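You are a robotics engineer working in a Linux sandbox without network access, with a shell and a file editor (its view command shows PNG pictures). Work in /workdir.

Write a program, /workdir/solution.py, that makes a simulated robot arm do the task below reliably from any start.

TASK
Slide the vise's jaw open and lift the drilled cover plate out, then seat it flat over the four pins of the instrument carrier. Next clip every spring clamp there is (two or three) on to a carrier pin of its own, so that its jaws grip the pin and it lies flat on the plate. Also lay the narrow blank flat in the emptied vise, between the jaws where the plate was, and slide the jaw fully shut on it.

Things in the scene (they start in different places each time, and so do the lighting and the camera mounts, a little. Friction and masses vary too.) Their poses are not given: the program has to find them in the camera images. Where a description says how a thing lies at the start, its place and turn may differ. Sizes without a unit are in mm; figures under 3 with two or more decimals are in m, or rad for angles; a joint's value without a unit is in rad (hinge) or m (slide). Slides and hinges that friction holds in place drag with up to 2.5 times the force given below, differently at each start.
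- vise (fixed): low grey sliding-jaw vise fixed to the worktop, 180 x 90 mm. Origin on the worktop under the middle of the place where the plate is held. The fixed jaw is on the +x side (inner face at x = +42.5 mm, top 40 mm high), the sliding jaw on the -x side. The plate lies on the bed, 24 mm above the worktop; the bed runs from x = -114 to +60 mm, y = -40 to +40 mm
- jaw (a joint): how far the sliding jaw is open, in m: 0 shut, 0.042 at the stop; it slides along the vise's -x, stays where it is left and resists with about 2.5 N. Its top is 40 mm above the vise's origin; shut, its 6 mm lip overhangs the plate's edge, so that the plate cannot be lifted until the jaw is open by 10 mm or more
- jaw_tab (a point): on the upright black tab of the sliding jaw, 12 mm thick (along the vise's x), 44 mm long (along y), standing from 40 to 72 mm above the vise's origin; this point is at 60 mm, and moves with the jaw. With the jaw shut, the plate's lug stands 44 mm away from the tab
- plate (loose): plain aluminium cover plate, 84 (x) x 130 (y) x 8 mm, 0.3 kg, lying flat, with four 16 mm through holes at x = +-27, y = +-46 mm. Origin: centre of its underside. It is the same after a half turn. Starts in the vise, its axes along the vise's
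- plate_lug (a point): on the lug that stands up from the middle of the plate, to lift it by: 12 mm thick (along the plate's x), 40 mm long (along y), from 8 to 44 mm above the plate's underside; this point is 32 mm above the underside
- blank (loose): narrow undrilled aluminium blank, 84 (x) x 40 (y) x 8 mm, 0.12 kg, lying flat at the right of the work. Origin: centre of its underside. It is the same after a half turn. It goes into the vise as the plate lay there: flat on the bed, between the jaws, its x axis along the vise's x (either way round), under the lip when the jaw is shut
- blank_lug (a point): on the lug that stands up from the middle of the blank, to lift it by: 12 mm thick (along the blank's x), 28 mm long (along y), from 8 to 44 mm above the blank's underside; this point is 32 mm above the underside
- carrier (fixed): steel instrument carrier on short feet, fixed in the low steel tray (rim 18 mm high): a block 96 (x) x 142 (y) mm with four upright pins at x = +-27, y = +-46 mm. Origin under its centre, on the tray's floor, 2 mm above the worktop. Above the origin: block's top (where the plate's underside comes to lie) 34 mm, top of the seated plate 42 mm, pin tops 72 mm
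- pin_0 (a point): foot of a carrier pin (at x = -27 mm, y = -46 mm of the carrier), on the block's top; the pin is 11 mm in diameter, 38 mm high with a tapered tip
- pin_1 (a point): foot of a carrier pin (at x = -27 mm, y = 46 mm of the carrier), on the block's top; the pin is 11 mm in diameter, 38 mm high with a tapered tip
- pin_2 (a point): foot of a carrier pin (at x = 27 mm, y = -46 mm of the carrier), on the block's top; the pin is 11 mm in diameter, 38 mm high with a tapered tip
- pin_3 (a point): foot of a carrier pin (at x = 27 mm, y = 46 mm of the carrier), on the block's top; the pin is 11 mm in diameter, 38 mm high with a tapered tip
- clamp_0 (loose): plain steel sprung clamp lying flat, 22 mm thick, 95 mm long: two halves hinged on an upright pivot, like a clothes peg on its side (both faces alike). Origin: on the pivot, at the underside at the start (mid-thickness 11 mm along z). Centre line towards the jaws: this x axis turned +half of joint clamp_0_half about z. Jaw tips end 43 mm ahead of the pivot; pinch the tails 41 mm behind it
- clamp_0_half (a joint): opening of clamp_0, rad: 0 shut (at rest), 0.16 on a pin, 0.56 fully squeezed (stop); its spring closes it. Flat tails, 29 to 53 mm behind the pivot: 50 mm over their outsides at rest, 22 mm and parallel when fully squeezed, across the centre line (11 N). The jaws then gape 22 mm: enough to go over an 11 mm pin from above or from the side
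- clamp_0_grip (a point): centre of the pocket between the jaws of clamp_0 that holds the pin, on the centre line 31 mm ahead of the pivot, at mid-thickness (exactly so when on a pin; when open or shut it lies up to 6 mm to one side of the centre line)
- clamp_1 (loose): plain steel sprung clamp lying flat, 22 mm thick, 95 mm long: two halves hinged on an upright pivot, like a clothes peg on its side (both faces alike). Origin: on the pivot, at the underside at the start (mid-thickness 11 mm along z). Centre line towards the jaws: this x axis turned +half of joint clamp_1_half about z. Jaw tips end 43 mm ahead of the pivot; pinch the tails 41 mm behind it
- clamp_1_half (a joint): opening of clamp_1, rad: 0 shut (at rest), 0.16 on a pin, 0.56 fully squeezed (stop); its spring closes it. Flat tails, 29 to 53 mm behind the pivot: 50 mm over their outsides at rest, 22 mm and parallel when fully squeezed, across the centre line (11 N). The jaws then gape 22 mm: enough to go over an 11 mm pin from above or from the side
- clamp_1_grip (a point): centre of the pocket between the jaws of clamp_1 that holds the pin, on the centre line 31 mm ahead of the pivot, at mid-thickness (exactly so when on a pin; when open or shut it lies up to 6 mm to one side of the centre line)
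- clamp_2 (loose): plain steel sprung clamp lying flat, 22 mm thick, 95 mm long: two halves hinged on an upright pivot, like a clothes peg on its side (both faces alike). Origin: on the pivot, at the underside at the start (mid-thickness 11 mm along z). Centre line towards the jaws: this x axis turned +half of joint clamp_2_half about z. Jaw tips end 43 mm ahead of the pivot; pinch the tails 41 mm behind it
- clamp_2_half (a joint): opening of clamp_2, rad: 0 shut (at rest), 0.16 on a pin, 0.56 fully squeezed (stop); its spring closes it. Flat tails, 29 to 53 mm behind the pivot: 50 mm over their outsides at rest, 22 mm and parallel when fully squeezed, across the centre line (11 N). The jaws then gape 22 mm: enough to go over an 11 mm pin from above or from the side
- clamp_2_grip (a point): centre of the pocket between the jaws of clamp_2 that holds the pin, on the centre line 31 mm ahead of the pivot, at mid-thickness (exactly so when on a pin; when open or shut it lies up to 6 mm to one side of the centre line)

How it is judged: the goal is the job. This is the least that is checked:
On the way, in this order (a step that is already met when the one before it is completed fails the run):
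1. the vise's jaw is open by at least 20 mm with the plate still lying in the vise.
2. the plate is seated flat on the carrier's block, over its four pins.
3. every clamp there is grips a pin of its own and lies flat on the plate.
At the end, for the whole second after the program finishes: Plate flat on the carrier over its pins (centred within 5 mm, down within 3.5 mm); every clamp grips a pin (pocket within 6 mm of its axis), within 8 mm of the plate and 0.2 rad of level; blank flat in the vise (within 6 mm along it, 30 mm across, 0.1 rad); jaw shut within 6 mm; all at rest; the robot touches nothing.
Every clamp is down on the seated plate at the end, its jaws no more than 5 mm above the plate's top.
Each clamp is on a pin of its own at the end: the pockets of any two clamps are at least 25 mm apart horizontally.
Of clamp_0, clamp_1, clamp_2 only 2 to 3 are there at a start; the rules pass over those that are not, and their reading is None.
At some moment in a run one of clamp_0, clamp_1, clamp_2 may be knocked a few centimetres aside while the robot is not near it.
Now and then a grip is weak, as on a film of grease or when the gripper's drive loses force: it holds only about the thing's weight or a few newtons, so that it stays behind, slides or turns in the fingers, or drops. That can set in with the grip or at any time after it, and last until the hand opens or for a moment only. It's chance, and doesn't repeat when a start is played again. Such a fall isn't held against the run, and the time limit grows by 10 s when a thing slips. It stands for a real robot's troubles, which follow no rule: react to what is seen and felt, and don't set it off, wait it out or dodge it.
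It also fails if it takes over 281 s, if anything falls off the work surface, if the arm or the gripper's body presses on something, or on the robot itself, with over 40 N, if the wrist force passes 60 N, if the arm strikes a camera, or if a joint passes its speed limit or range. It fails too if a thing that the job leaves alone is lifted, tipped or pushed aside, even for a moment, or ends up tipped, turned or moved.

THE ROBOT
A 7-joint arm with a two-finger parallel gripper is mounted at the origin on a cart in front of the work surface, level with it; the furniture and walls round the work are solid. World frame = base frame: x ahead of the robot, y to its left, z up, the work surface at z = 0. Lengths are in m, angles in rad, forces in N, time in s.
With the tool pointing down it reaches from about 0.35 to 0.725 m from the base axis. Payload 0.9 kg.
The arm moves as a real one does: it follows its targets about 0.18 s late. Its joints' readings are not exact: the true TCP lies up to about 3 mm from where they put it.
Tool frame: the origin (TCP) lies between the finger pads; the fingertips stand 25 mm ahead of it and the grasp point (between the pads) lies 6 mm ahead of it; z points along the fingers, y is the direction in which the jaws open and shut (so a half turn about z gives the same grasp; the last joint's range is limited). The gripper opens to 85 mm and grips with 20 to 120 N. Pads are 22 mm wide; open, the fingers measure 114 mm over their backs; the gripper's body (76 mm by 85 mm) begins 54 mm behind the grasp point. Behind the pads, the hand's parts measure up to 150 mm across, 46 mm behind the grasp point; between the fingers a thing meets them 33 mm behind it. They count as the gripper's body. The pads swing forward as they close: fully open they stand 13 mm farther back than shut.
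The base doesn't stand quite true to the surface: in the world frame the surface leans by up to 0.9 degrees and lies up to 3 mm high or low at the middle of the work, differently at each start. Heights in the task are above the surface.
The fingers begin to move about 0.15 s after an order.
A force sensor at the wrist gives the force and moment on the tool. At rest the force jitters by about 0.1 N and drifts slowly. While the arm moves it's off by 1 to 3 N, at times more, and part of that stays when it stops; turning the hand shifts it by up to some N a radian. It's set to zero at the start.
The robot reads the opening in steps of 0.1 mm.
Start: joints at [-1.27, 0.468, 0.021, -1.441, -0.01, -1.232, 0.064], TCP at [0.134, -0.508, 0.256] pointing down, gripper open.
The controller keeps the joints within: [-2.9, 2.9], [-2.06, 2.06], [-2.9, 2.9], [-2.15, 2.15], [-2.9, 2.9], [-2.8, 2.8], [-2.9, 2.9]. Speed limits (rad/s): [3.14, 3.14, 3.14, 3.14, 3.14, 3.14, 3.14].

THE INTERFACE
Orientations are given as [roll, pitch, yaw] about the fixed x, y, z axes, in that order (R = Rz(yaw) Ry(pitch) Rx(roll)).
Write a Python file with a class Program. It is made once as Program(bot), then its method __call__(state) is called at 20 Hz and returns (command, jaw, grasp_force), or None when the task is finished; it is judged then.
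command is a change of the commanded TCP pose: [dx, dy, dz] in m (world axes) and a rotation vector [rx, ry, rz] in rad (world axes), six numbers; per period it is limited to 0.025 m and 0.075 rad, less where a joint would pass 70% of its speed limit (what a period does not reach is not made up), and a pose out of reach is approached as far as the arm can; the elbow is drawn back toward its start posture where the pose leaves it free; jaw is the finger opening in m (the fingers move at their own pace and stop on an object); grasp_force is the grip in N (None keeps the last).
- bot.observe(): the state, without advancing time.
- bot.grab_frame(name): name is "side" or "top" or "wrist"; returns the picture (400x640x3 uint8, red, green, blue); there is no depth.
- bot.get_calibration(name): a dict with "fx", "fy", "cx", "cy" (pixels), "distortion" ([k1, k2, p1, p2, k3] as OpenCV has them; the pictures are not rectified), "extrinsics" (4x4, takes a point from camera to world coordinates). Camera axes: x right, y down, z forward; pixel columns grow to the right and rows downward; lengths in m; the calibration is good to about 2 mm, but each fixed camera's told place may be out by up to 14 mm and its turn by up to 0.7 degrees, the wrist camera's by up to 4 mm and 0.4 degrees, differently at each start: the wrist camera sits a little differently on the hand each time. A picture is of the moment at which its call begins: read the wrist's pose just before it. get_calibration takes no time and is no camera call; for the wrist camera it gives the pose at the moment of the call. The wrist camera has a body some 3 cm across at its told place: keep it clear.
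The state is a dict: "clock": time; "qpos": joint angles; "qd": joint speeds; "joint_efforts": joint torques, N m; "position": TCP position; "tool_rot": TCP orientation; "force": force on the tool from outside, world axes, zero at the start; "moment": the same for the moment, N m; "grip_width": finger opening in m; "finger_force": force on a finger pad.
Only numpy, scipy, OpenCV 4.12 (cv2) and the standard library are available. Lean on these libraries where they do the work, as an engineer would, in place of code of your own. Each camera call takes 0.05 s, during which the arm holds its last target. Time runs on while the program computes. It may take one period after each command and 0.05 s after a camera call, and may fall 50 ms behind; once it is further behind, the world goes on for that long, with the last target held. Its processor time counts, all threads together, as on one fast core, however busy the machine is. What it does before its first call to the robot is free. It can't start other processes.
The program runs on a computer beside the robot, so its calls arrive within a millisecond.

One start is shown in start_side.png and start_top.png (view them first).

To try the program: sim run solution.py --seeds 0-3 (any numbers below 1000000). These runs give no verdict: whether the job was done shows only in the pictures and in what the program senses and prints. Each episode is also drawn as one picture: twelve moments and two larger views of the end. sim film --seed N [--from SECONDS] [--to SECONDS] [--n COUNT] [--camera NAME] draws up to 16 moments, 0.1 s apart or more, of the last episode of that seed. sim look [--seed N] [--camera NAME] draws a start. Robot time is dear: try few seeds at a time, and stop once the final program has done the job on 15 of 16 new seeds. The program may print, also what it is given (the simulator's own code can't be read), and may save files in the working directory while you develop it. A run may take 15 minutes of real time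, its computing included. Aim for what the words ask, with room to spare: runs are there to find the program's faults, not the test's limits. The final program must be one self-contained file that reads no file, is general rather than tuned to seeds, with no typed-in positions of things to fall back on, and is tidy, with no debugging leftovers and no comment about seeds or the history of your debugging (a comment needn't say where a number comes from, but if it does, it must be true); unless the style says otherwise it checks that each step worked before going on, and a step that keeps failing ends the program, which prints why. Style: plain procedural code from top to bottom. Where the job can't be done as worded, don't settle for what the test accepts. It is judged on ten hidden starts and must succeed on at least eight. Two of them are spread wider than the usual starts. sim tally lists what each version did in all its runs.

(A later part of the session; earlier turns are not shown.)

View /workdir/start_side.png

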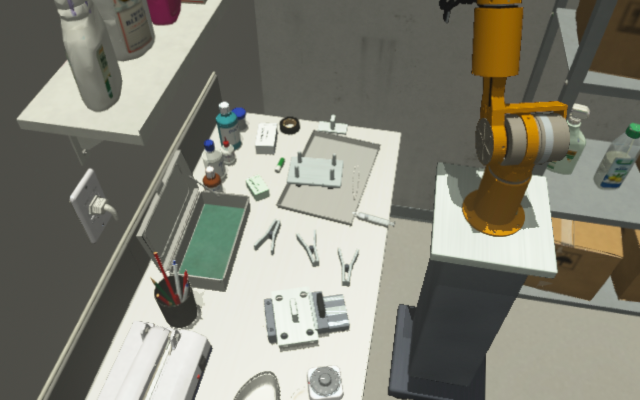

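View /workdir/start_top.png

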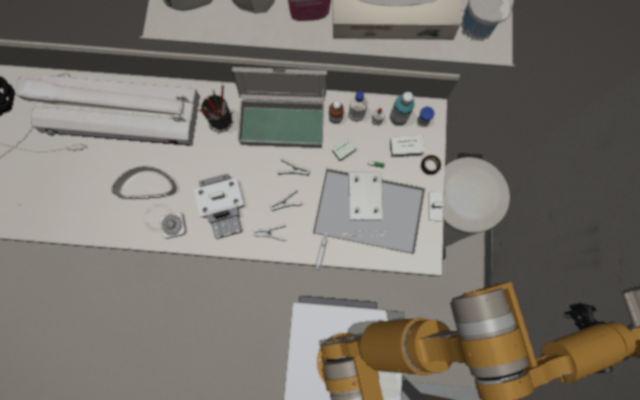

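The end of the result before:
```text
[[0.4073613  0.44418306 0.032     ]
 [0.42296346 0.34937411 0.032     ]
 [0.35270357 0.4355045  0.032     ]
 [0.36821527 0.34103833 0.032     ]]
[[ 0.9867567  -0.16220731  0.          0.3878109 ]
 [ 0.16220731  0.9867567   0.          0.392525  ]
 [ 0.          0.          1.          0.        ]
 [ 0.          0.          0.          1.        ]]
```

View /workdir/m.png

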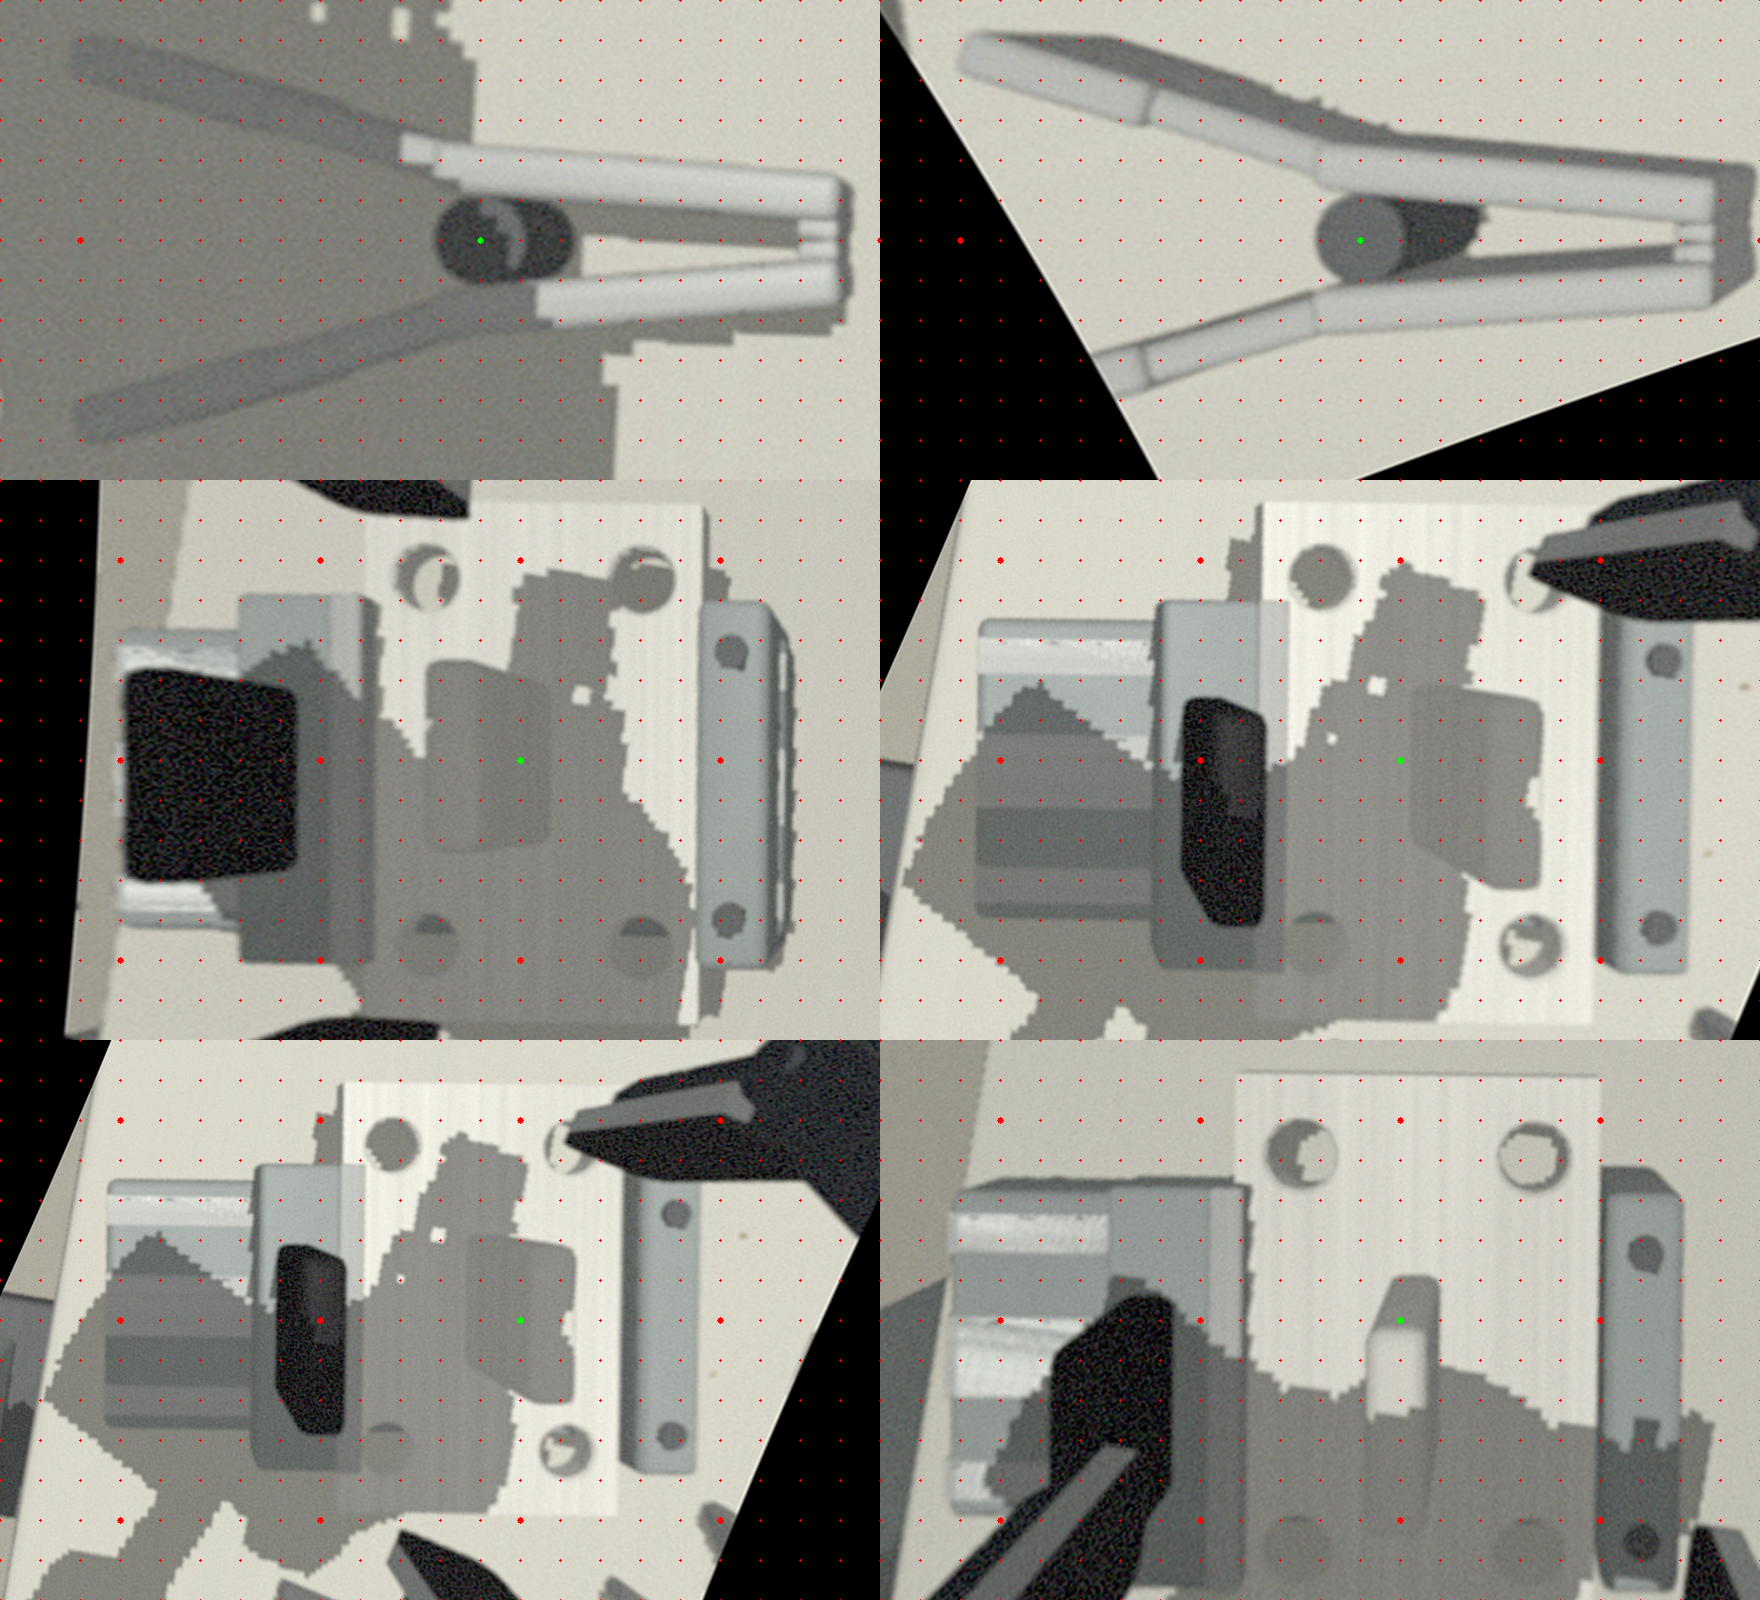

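```bash
cd /workdir; cat > vis.py <<'E'
import cv2
import numpy as np
from scipy import fft, ndimage
from scipy.spatial import cKDTree
from scipy.spatial.transform import Rotation

cv2.setNumThreads(1)
MM = 1e-3


# ---------------------------------------------------------------- geometry

def pose(x=0.0, y=0.0, z=0.0, yaw=0.0):
    """A level 4x4 pose."""
    c, s = np.cos(yaw), np.sin(yaw)
    return np.array([[c, -s, 0, x], [s, c, 0, y], [0, 0, 1, z], [0, 0, 0, 1.0]])


def apply(T, points):
    return np.asarray(points) @ T[:3, :3].T + T[:3, 3]


def inv(T):
    return np.linalg.inv(T)


def yaw_of(T):
    return np.arctan2(T[1, 0], T[0, 0])


def tilt_of(T):
    return np.arccos(min(1.0, abs(T[2, 2])))


def wrap(angle, period=2 * np.pi):
    return (angle + period / 2) % period - period / 2


def shifted(T, offset):
    return pose(*offset) @ T


def unit(v):
    return v / (np.linalg.norm(v, axis=-1, keepdims=True) + 1e-12)


def tip_reach(width):
    """How far the fingertips stand ahead of the TCP: they swing on a 57.5 mm link."""
    return np.sqrt(0.0575 ** 2 - (width / 2 - 0.0055) ** 2) - 0.0322


# ---------------------------------------------------------------- edge models
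# A model is (edges, solids). A row of edges is a point, its tangent and a signed
# radius (not zero for the outline of an upright cylinder). A solid is a box, as
# (model-to-box transform, half sizes), that hides edges. Sizes are given in mm.

def line(a, b, radius=0.0, step=2.5):
    a, b = np.array(a, float), np.array(b, float)
    n = max(1, round(np.linalg.norm(b - a) / step))
    points = a + np.outer((np.arange(n) + 0.5) / n, b - a)
    return np.c_[points * MM, np.tile(unit(b - a), (n, 1)), np.full(n, radius * MM)], []


def ring(x, y, z, radius):
    a = np.linspace(0, 2 * np.pi, round(3.5 * radius), endpoint=False)
    c, s, o = np.cos(a), np.sin(a), 0 * a
    return np.c_[(x + radius * c) * MM, (y + radius * s) * MM, o + z * MM, -s, c, o, o], []


def join(*models):
    return np.vstack([m[0] for m in models]), [s for m in models for s in m[1]]


def placed(model, T):
    edges, solids = model
    return (np.c_[apply(T, edges[:, :3]), edges[:, 3:6] @ T[:3, :3].T, edges[:, 6]],
            [(B @ inv(T), half) for B, half in solids])


def hiding(model):
    """The model as something that only hides other edges."""
    return model[0][:0], model[1]


def box(x0, x1, y0, y1, z0, z1, foot=True):
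    corners = [(x0, y0), (x1, y0), (x1, y1), (x0, y1)]
    parts = []
    for a, b in zip(corners, corners[1:] + corners[:1]):
        parts += [line((*a, z1), (*b, z1)), line((*a, z0), (*a, z1), step=4)]
        if foot:
            parts.append(line((*a, z0), (*b, z0), step=4))
    low, high = np.array([x0, y0, z0]) * MM, np.array([x1, y1, z1]) * MM
    return join(*parts)[0], [(pose(*(-(low + high) / 2)), (high - low) / 2)]


def post(x, y, z0, z1, radius):
    return join(*[line((x, y, z0), (x, y, z1), r, step=2) for r in (radius, -radius)])


def wall(a, b, thickness, height):
    """An upright strip from a to b; only its long edges show."""
    length, t = np.hypot(b[0] - a[0], b[1] - a[1]), thickness / 2
    edges = [line((0, y, z), (length, y, z), step=2 if z else 3) for y in (-t, t) for z in (0, height)]
    strip = join(hiding(box(0, length, -t, t, 0, height)), *edges)
    return placed(strip, pose(a[0] * MM, a[1] * MM, 0, np.arctan2(b[1] - a[1], b[0] - a[0])))


def clamp_model(opening):
    """A clamp with x along its centre line, opened by so many radians."""
    parts = [ring(0, 0, 22, 5.4), post(0, 0, 8, 22, 5.4)]
    for s in (1, -1):
        half = join(wall((-5, 9.3 * s), (43, 4.9 * s), 5.4, 22),
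                    wall((-25.5, 16.2 * s), (-5, 9.3 * s), 4.6, 22),
                    wall((-48.6, 22.8 * s), (-25.5, 16.2 * s), 5, 22),
                    *[line((43, 0, z), (43, 7.5 * s, z), step=1.2) for z in (0, 22)],
                    *[line((-49.3, 20.4 * s, z), (-47.9, 25.2 * s, z), step=1.2) for z in (0, 22)])
        parts.append(placed(half, pose(yaw=s * opening / 2)))
    return join(*parts)


def pads_model(width):
    """The finger pads' edges that the wrist camera sees, in the tool frame."""
    tip, parts = tip_reach(width) / MM, []
    for s in (1, -1):
        face, seam, back = (s * (width / MM / 2 + d) for d in (0, 1.5, 6.7))
        parts += [line((11, face, tip), (11, back, tip), step=0.4),
                  line((-11, face, tip), (11, face, tip), step=1.5),
                  line((11, seam, tip - 30), (11, seam, tip), step=1.5),
                  line((11, back, tip - 30), (11, back, tip), step=1.5)]
    return join(*parts)


PINS = np.array([(-27, -46), (-27, 46), (27, -46), (27, 46)])
PLATE = join(box(-42, 42, -65, 65, 0, 8), box(-5.8, 5.8, -19.8, 19.8, 8, 43.6),
             *[ring(x, y, 8, 8) for x, y in PINS])
BLANK = join(box(-42, 42, -20, 20, 0, 8), box(-5.8, 5.8, -13.8, 13.8, 8, 43.6))
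VISE = join(box(42.5, 60, -45, 45, 24, 40, foot=False), box(-114, 60, -40, 40, 0, 24, foot=False),
            ring(51.5, 33, 40, 4.2), ring(51.5, -33, 40, 4.2))
JAW = join(box(-67, -36.5, -45, 45, 32.5, 40, foot=False), hiding(box(-67, -42.5, -45, 45, 24, 40)),
           box(-62, -50, -22, 22, 40, 71.6))
CARRIER = join(box(-47.7, 47.7, -70.7, 70.7, 10, 33.7, foot=False),
               *[join(post(x, y, 34, 66, 5.5), ring(x, y, 72, 3.3)) for x, y in PINS])
CLAMP_SHUT, CLAMP_ON_PIN, CLAMP_OPEN = (clamp_model(a) for a in (0, 0.16, 0.56))
LOADED_VISE = join(VISE, JAW, placed(PLATE, pose(z=0.024)))


# ---------------------------------------------------------------- vision
# A view is a dict: camera pose "T", intrinsics "K" and "dist", a mask "free" of the
# pixels that the hand doesn't cover, and the picture's edge points.

def make_view(image, calibration, T, free):
    """Finds the sub-pixel edge points of a picture, faint ones in shadow included."""
    r, g, b = cv2.split(image.astype(np.float32))
    grey = (r + g + b) / 3
    planes = cv2.GaussianBlur(cv2.merge([grey, 1.2 * (r - b), 0.7 * (r + b - 2 * g)]), (0, 0), 0.9)
    gx, gy = (cv2.Sobel(planes, cv2.CV_32F, *d, scale=1 / 8) for d in ((1, 0), (0, 1)))
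    xx, yy, xy = ((a * b).sum(2) for a, b in ((gx, gx), (gy, gy), (gx, gy)))
    slope = np.sqrt(xx + yy)
    v, u = np.nonzero((slope > 0.7) & free)
    angle = 0.5 * np.arctan2(2 * xy[v, u], (xx - yy)[v, u])
    nu, nv, mid = np.cos(angle), np.sin(angle), slope[v, u]
    fore, aft = (ndimage.map_coordinates(slope, [v + s * nv, u + s * nu], order=1) for s in (1, -1))
    peak = (mid > fore) & (mid >= aft)
    shift = 0.5 * (fore - aft) / np.maximum(2 * mid - fore - aft, 1e-6)
    pixels, angle = np.c_[u + shift * nu, v + shift * nv][peak], angle[peak]
    c = calibration
    return {"T": T, "K": np.array([[c["fx"], 0, c["cx"]], [0, c["fy"], c["cy"]], [0, 0, 1]]),
            "dist": np.array(c["distortion"], float), "free": free, "pixels": pixels, "angle": angle,
            "strength": mid[peak] ** 2 / (mid[peak] ** 2 + 1.8 ** 2), "tree": cKDTree(edge_keys(pixels, angle))}


def edge_keys(pixels, angle):
    return np.c_[pixels, 8 * np.cos(2 * angle), 8 * np.sin(2 * angle)]


def project(view, points):
    """Pixels of world points (cv2.projectPoints also works out derivatives, and is slow)."""
    p = (points - view["T"][:3, 3]) @ view["T"][:3, :3]
    x, y = np.clip(p[:, :2] / np.maximum(p[:, 2:], 0.01), -1.2, 1.2).T
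    k1, k2, p1, p2, k3 = view["dist"]
    rr = x * x + y * y
    k = 1 + rr * (k1 + rr * (k2 + rr * k3)) + 2 * (p1 * y + p2 * x)
    return np.c_[x * k + p2 * rr, y * k + p1 * rr] * view["K"].diagonal()[:2] + view["K"][:2, 2]


def on_plane(view, pixels, z):
    """Where the rays through the pixels meet the level plane at height z."""
    flat = cv2.undistortPoints(pixels.reshape(-1, 1, 2), view["K"], view["dist"])[:, 0]
    rays = np.c_[flat, np.ones(len(flat))] @ view["T"][:3, :3].T
    return view["T"][:2, 3] + rays[:, :2] * (z - view["T"][2, 3]) / rays[:, 2:]


def in_sight(view, pixels):
    rows, cols = view["free"].shape
    u, v = np.rint(pixels).astype(int).T
    return view["free"][v.clip(0, rows - 1), u.clip(0, cols - 1)]


def visible_edges(model, T, view):
    """World points and tangents of the model's edges that show in the view."""
    edges, solids = model
    eye = apply(inv(T), view["T"][:3, 3])
    across = np.cross(edges[:, 3:6], unit(eye - edges[:, :3]))
    points = edges[:, :3] + edges[:, 6:] * unit(across)
    seen = (np.linalg.norm(across, axis=1) > 0.15) & in_sight(view, project(view, apply(T, points)))
    for B, half in solids:
        start = apply(B, points)
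        ray = apply(B, eye) - start + 1e-12
        a, b = (0.2 * MM - half - start) / ray, (half - 0.2 * MM - start) / ray
        seen &= np.maximum(np.minimum(a, b).max(1), 0) > np.maximum(a, b).min(1)
    return apply(T, points[seen]), edges[seen, 3:6] @ T[:3, :3].T


def match_edges(view, points, tangents, blur):
    """For each model point: picture normal, offset along it to the edges nearby, and support (0 to 1)."""
    pixels = project(view, points)
    along = unit(project(view, points + MM * tangents) - pixels)
    normal = np.c_[-along[:, 1], along[:, 0]]
    angle = np.arctan2(normal[:, 1], normal[:, 0])
    _, near = view["tree"].query(edge_keys(pixels, angle), k=4 if blur < 2 else 12)
    gap = view["pixels"][near] - pixels[:, None]
    offset, aside = np.einsum("nki,ni->nk", gap, normal), np.einsum("nki,ni->nk", gap, along)
    turn = np.sin(view["angle"][near] - angle[:, None])
    weight = view["strength"][near] * np.exp(
        -0.5 * ((offset / blur) ** 2 + (aside / (blur + 1)) ** 2 + (turn / 0.25) ** 2))
    return normal, (weight ** 2 * offset).sum(1) / ((weight ** 2).sum(1) + 1e-12), weight.max(1)


def support(model, T, views, blur=1.0):
    """The share of the model's visible edges that the views bear out."""
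    found = [match_edges(v, *visible_edges(model, T, v), blur)[2] for v in views]
    return sum(f.sum() for f in found) / max(sum(len(f) for f in found), 0.3 * len(model[0]))


# How far a fit is expected to move a pose: along, then about, the model's axes.
LEVEL = np.array([0.01, 0.01, 0.01, 0, 0, 0.2])
FREE = np.array([0.01, 0.01, 0.01, 0.2, 0.2, 0.2])
SHIFT = np.array([0.01, 0.01, 0.01, 0, 0, 0])
SLIDE = np.array([0.01, 0, 0, 0, 0, 0])


def fit(model, T, views, play=LEVEL, blurs=(5, 3, 1.8, 1.0)):
    """Draws the model on to the edges in the views (damped Gauss-Newton). Returns pose and support."""
    for blur in blurs:
        shown = [(v, apply(inv(T), p), t @ T[:3, :3]) for v in views
                 for p, t in [visible_edges(model, T, v)] if len(p) > 10]
        for _ in range(4):
            H, g = 4 * np.eye(6), np.zeros(6)
            for view, local, tangents in shown:
                points = apply(T, local)
                normal, offset, weight = match_edges(view, points, tangents @ T[:3, :3].T, blur)
                pixels = project(view, points)
                pull = np.stack([((project(view, points + MM * axis) - pixels) * normal).sum(1) / MM
                                 for axis in T[:3, :3].T], 1)
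                J = np.c_[pull, np.cross(local, pull)] * play
                H += J.T @ (J * weight[:, None])
                g += J.T @ (weight * offset)
            step = np.linalg.solve(H, g) * play
            change = pose(*step[:3])
            change[:3, :3] = Rotation.from_rotvec(step[3:]).as_matrix()
            T = T @ change
    return T, support(model, T, views)


def edge_map(points, directions, weights, shape):
    """Grid of edge directions as doubled angles, so that crossing edges count against a match."""
    cell = np.rint(points).astype(int)
    inside = ((cell >= 0) & (cell < shape)).all(1)
    grid = np.zeros(shape, np.complex64)
    np.add.at(grid, tuple(cell[inside].T), (weights * (directions[:, 0] + 1j * directions[:, 1]) ** 2)[inside])
    return grid


def search(model, views, area, z, count, period=2 * np.pi):
    """The level poses at height z within area (x0, x1, y0, y1) where the model's top edges correlate best."""
    cell, margin = 2 * MM, 60
    corner = np.array(area[::2]) - margin * cell
    size = [round((area[i + 1] - area[i]) / cell) for i in (0, 2)]
    shape = [fft.next_fast_len(n + 2 * margin) for n in size]
    overhead = dict(views[0], T=pose(z=5) @ np.diag([1, -1, -1, 1]), free=np.ones((1, 1), bool))
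    points, tangents = visible_edges(model, pose(), overhead)
    heights = np.round(points[:, 2], 4)
    layers = []
    for height in np.unique(heights):
        mine = heights == height
        if mine.sum() < 25 or height == 0:
            continue
        grid = 0
        for view in views:
            at = on_plane(view, view["pixels"], z + height)
            step = on_plane(view, view["pixels"] + np.c_[-np.sin(view["angle"]), np.cos(view["angle"])], z + height) - at
            weight = view["strength"] * np.linalg.norm(step, axis=1) / cell
            grid = grid + edge_map((at - corner) / cell, unit(step), weight, shape)
        grid = ndimage.gaussian_filter(grid, 0.8)
        layers.append((mine, fft.fft2(grid / (np.abs(grid) + 0.5))))
    yaws, scores = np.arange(0, period, np.radians(5)), []
    for yaw in yaws:
        p, t = apply(pose(yaw=yaw), points)[:, :2] / cell + margin, apply(pose(yaw=yaw), tangents)
        total = sum(seen * fft.fft2(edge_map(p[mine], t[mine], 1, shape)).conj() for mine, seen in layers)
        scores.append(fft.ifft2(total).real[:size[0], :size[1]])
    scores = np.array(scores)
    peaks = np.argwhere(scores == ndimage.maximum_filter(scores, 7, mode=("wrap", "nearest", "nearest")))
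    peaks = peaks[np.argsort(-scores[tuple(peaks.T)])[:count]]
    return [pose(area[0] + i * cell, area[2] + j * cell, z, yaws[k]) for k, i, j in peaks]


def find(model, views, area, z, count=6, period=2 * np.pi, play=LEVEL):
    """Fitted (pose, support) candidates, best first."""
    fits = [fit(model, T, views, play) for T in search(model, views, area, z, count, period)]
    return sorted(fits, key=lambda f: -f[1])


def hand_mask(width, shape):
    """The wrist picture's pixels that are clear of the border and of the fingers."""
    free = np.zeros(shape, np.uint8)
    free[3:-3, 3:-3] = 1
    k = width / 0.085
    outline = np.array([(108 * k - 10, 247 + 17 * k * k), (113 * k + 45, 247 + 17 * k * k), (60 + 140 * k, 300 + 25 * k),
                        (110 + 180 * k, 310 + 25 * k), (225 + 115 * k, 400), (112 * k - 10, 400)])
    for side in (1, -1):
        cv2.fillPoly(free, [np.int32(outline * (side, 1) + (314, 0))], 0)
    return free > 0
E
cat > tl.py <<'E'
from vis import *
import pickle,time
np.set_printoptions(precision=2,suppress=True,linewidth=200)
def tool(st):
    T=np.eye(4);T[:3,:3]=Rotation.from_euler('xyz',st['tool_rot']).as_matrix();T[:3,3]=st['position'];return T
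def mv(v,X=None):
    E=v['cal']['extrinsics'] if X is None else tool(v['st'])@X
    o=make_view(v['img'],v['cal'],E,hand_mask(v['st']['grip_width'],(400,640)));o['img']=v['img'];return o
def draw(v,items,s=1,crop=None):
    im=cv2.resize((255*(v['img'][...,::-1]/240.).clip(0,1)**.75).astype(np.uint8),None,fx=s,fy=s,interpolation=cv2.INTER_CUBIC)
    for m,T in items:
        p,t=visible_edges(m,T,v)
        if not len(p):continue
        w=match_edges(v,p,t,1)[2]
        for q,k in zip(project(v,p),w): cv2.circle(im,tuple(np.int32(((q+.5)*s-.5)*16)),14,(0,int(255*k),int(255*(1-k))),-1,cv2.LINE_AA,4)
    return im
def ps(T): return '[%.1f %.1f %.1f | %.1f tilt %.1f]'%(*(T[:3,3]*1e3),np.degrees(yaw_of(T)),np.degrees(tilt_of(T)))
def mont(c,n,f='m.png'):
    c=list(c)
    while len(c)%n:c.append(c[0]*0)
    cv2.imwrite(f,np.vstack([np.hstack(c[i:i+n]) for i in range(0,len(c),n)]))
E
cat > a1.py <<'E'
from tl import *
d=pickle.load(open('d/e0.pkl','rb'))[2:]
X0=inv(tool(d[0]['st']))@d[0]['cal']['extrinsics']
fr=np.ones((400,640),bool)
for i in (0,4,9,15,16,17,18):
    v=make_view(d[i]['img'],d[i]['cal'],X0,fr)
    T,s=fit(pads_model(d[i]['st']['grip_width']),pose(),[v],SHIFT,(8,5,3,1.8,1));print(i,ps(T),s)
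    if i==16:X=inv(T)@X0
t=time.time();V=[mv(v,X) for v in d];print('view',(time.time()-t)/len(V),len(V[0]['pixels']))
A=(.28,.66,-.34,.56);items=[]
for n,m,z,c,per in(('vise',LOADED_VISE,0,4,2),('car',CARRIER,.002,6,1),('blank',BLANK,0,12,1),('clamp',CLAMP_SHUT,0,14,2)):
    t=time.time();S=search(m,V[:4],A,z,c,per*np.pi);t1=time.time();F=[fit(m,T,V[:4]) for T in S];print(n,t1-t,time.time()-t1)
    for a,(T,s) in zip(S,F):print('  ',ps(a),ps(T),round(s,2))
    F.sort(key=lambda f:-f[1]); items+=[(m,f[0]) for f in F[:3 if n=='clamp' else 1]]
for (m,T),ids in zip(items,([3],[4],[5],[6],[4,5,6]) and [([3],[4],[5],[6],[4,5,6]),([1],[11],[12],[13],[11,12,13]),([0],[14],[15],[14,15])]+[([7],[8],[9],[7,8,9])]*3):
    print()
    for i in ids: T2,s=fit(m,T,[V[k] for k in i]);print(i,ps(T2),round(s,2))
items=[(m,fit(m,T,V)[0]) for m,T in items]
mont([draw(V[i],items,1.5) for i in(2,4,6,9,12,14)],2)
E
OMP_NUM_THREADS=1 python3 a1.py
```

View /workdir/m.png

```text
0 [-2.1 1.1 -5.1 | 0.0 tilt 0.0] 0.7183836591453013
4 [-2.1 1.1 -5.1 | 0.0 tilt 0.0] 0.7038908387112944
9 [-2.1 1.1 -4.7 | 0.0 tilt 0.0] 0.6887441840171427
15 [-2.1 1.1 -5.1 | 0.0 tilt 0.0] 0.7063859096276137
16 [-2.3 1.0 -4.8 | 0.0 tilt 0.0] 0.8235706383518868
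17 [-2.2 1.1 4.3 | 0.0 tilt 0.0] 0.4613197249033787
18 [-2.6 1.0 2.9 | 0.0 tilt 0.0] 0.47715263461960206
view 0.06746389991358707 68733
vise 1.5411198139190674 0.430971622467041
   [392.0 396.0 0.0 | 10.0 tilt 0.0] [394.4 393.8 4.4 | 9.3 tilt 0.0] 0.44
   [392.0 396.0 0.0 | -170.0 tilt 0.0] [394.2 394.2 4.0 | -171.0 tilt 0.0] 0.38
   [390.0 408.0 0.0 | 10.0 tilt 0.0] [392.7 405.1 5.5 | 9.1 tilt 0.0] 0.28
   [414.0 400.0 0.0 | 10.0 tilt 0.0] [416.5 398.1 3.3 | 9.1 tilt 0.0] 0.21
car 0.5591421127319336 0.438307523727417
   [466.0 24.0 2.0 | 80.0 tilt 0.0] [466.1 25.0 -1.1 | 81.6 tilt 0.0] 0.52
   [470.0 44.0 2.0 | 85.0 tilt 0.0] [469.3 44.8 -1.0 | 82.3 tilt 0.0] 0.26
   [452.0 -70.0 2.0 | 80.0 tilt 0.0] [452.3 -69.0 -2.1 | 81.7 tilt 0.0] 0.26
   [460.0 -20.0 2.0 | 80.0 tilt 0.0] [459.4 -21.2 0.5 | 81.2 tilt 0.0] 0.24
   [470.0 52.0 2.0 | 85.0 tilt 0.0] [470.5 53.3 0.2 | 82.4 tilt 0.0] 0.25
   [436.0 30.0 2.0 | 80.0 tilt 0.0] [435.0 29.8 -0.9 | 81.5 tilt 0.0] 0.27
blank 0.4679393768310547 0.5521316528320312
   [468.0 -240.0 0.0 | 175.0 tilt 0.0] [465.9 -243.9 -6.7 | 174.9 tilt 0.0] 0.66
   [504.0 78.0 0.0 | 175.0 tilt 0.0] [503.9 77.0 -3.6 | 173.2 tilt 0.0] 0.3
   [520.0 10.0 0.0 | 80.0 tilt 0.0] [519.1 10.3 -1.5 | 81.3 tilt 0.0] 0.31
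   [522.0 26.0 0.0 | 85.0 tilt 0.0] [521.6 26.7 -4.2 | 81.3 tilt 0.0] 0.32
   [374.0 70.0 0.0 | 80.0 tilt 0.0] [370.4 71.8 -4.1 | 82.6 tilt 0.0] 0.24
   [524.0 52.0 0.0 | 90.0 tilt 0.0] [525.4 51.7 -5.3 | 82.3 tilt 0.0] 0.29
   [400.0 90.0 0.0 | 175.0 tilt 0.0] [396.2 90.6 -4.0 | 172.6 tilt 0.0] 0.25
   [468.0 82.0 0.0 | 170.0 tilt 0.0] [466.5 81.4 -3.4 | 172.5 tilt 0.0] 0.24
   [436.0 86.0 0.0 | 175.0 tilt 0.0] [434.1 85.7 -3.7 | 172.2 tilt 0.0] 0.25
   [470.0 -212.0 0.0 | 0.0 tilt 0.0] [469.9 -211.6 -3.8 | -5.2 tilt 0.0] 0.28
   [526.0 62.0 0.0 | 80.0 tilt 0.0] [526.7 61.1 -3.0 | 82.9 tilt 0.0] 0.24
   [374.0 80.0 0.0 | 85.0 tilt 0.0] [373.0 80.7 -0.5 | 81.9 tilt 0.0] 0.23
clamp 0.5839660167694092 0.9124860763549805
   [460.0 176.0 0.0 | 75.0 tilt 0.0] [458.6 174.2 -4.4 | 72.2 tilt 0.0] 0.53
   [522.0 284.0 0.0 | -45.0 tilt 0.0] [521.1 285.0 2.7 | -43.0 tilt 0.0] 0.6
   [408.0 260.0 0.0 | 5.0 tilt 0.0] [406.9 260.7 0.4 | 2.8 tilt 0.0] 0.6
   [364.0 0.0 0.0 | 90.0 tilt 0.0] [357.8 -4.5 -12.2 | 90.4 tilt 0.0] 0.29
   [358.0 -40.0 0.0 | 90.0 tilt 0.0] [351.6 -49.9 -12.9 | 89.2 tilt 0.0] 0.34
   [364.0 -10.0 0.0 | 90.0 tilt 0.0] [358.4 -10.2 -11.3 | 90.6 tilt 0.0] 0.29
   [356.0 -22.0 0.0 | 80.0 tilt 0.0] [348.2 -21.4 -13.6 | 81.9 tilt 0.0] 0.36
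   [358.0 -50.0 0.0 | 90.0 tilt 0.0] [350.7 -51.5 -14.6 | 89.0 tilt 0.0] 0.35
   [372.0 -10.0 0.0 | -90.0 tilt 0.0] [373.5 -5.9 0.4 | -92.2 tilt 0.0] 0.29
   [372.0 -24.0 0.0 | -85.0 tilt 0.0] [370.1 -18.0 -5.6 | -89.6 tilt 0.0] 0.29
   [350.0 12.0 0.0 | 90.0 tilt 0.0] [350.7 12.1 -0.4 | 94.4 tilt 0.0] 0.24
   [352.0 26.0 0.0 | 90.0 tilt 0.0] [350.7 32.9 -6.6 | 93.8 tilt 0.0] 0.25
   [354.0 34.0 0.0 | 90.0 tilt 0.0] [349.4 36.3 -9.7 | 92.9 tilt 0.0] 0.26
   [542.0 -24.0 0.0 | 90.0 tilt 0.0] [543.3 -25.4 -14.4 | 91.8 tilt 0.0] 0.24

[3] [393.8 394.2 3.9 | 9.4 tilt 0.0] 0.43
[4] [393.3 393.6 2.9 | 9.0 tilt 0.0] 0.43
[5] [392.5 393.0 1.9 | 8.5 tilt 0.0] 0.48
[6] [392.4 392.5 2.0 | 8.4 tilt 0.0] 0.44
[4, 5, 6] [392.7 392.9 1.7 | 8.7 tilt 0.0] 0.41

[1] [465.7 24.2 -3.8 | 80.9 tilt 0.0] 0.69
[11] [465.3 24.0 -1.2 | 81.2 tilt 0.0] 0.61
[12] [465.3 23.4 -0.7 | 81.0 tilt 0.0] 0.68
[13] [466.8 23.2 0.5 | 81.8 tilt 0.0] 0.49
[11, 12, 13] [465.5 23.8 -0.4 | 81.0 tilt 0.0] 0.51

[0] [466.3 -244.1 -8.0 | 174.9 tilt 0.0] 0.67
[14] [467.6 -243.3 -4.5 | 175.5 tilt 0.0] 0.58
[15] [466.5 -243.6 -4.9 | 175.4 tilt 0.0] 0.59
[14, 15] [467.4 -243.7 -3.7 | 175.5 tilt 0.0] 0.56

[7] [523.2 282.1 -2.7 | -42.7 tilt 0.0] 0.64
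[8] [521.8 283.4 0.4 | -42.8 tilt 0.0] 0.61
[9] [522.6 286.8 -13.1 | -42.9 tilt 0.0] 0.19
[7, 8, 9] [521.6 283.2 0.2 | -43.0 tilt 0.0] 0.58

[7] [406.3 258.0 -0.5 | 3.1 tilt 0.0] 0.45
[8] [406.8 259.0 0.7 | 2.8 tilt 0.0] 0.52
[9] [407.2 259.1 1.2 | 2.9 tilt 0.0] 0.6
[7, 8, 9] [407.0 259.0 1.0 | 2.9 tilt 0.0] 0.51

[7] [460.2 167.7 -6.2 | 72.8 tilt 0.0] 0.7
[8] [458.7 173.3 -1.4 | 72.8 tilt 0.0] 0.67
[9] [459.3 173.2 -1.1 | 72.4 tilt 0.0] 0.7
[7, 8, 9] [459.1 173.7 -0.1 | 72.6 tilt 0.0] 0.63
```

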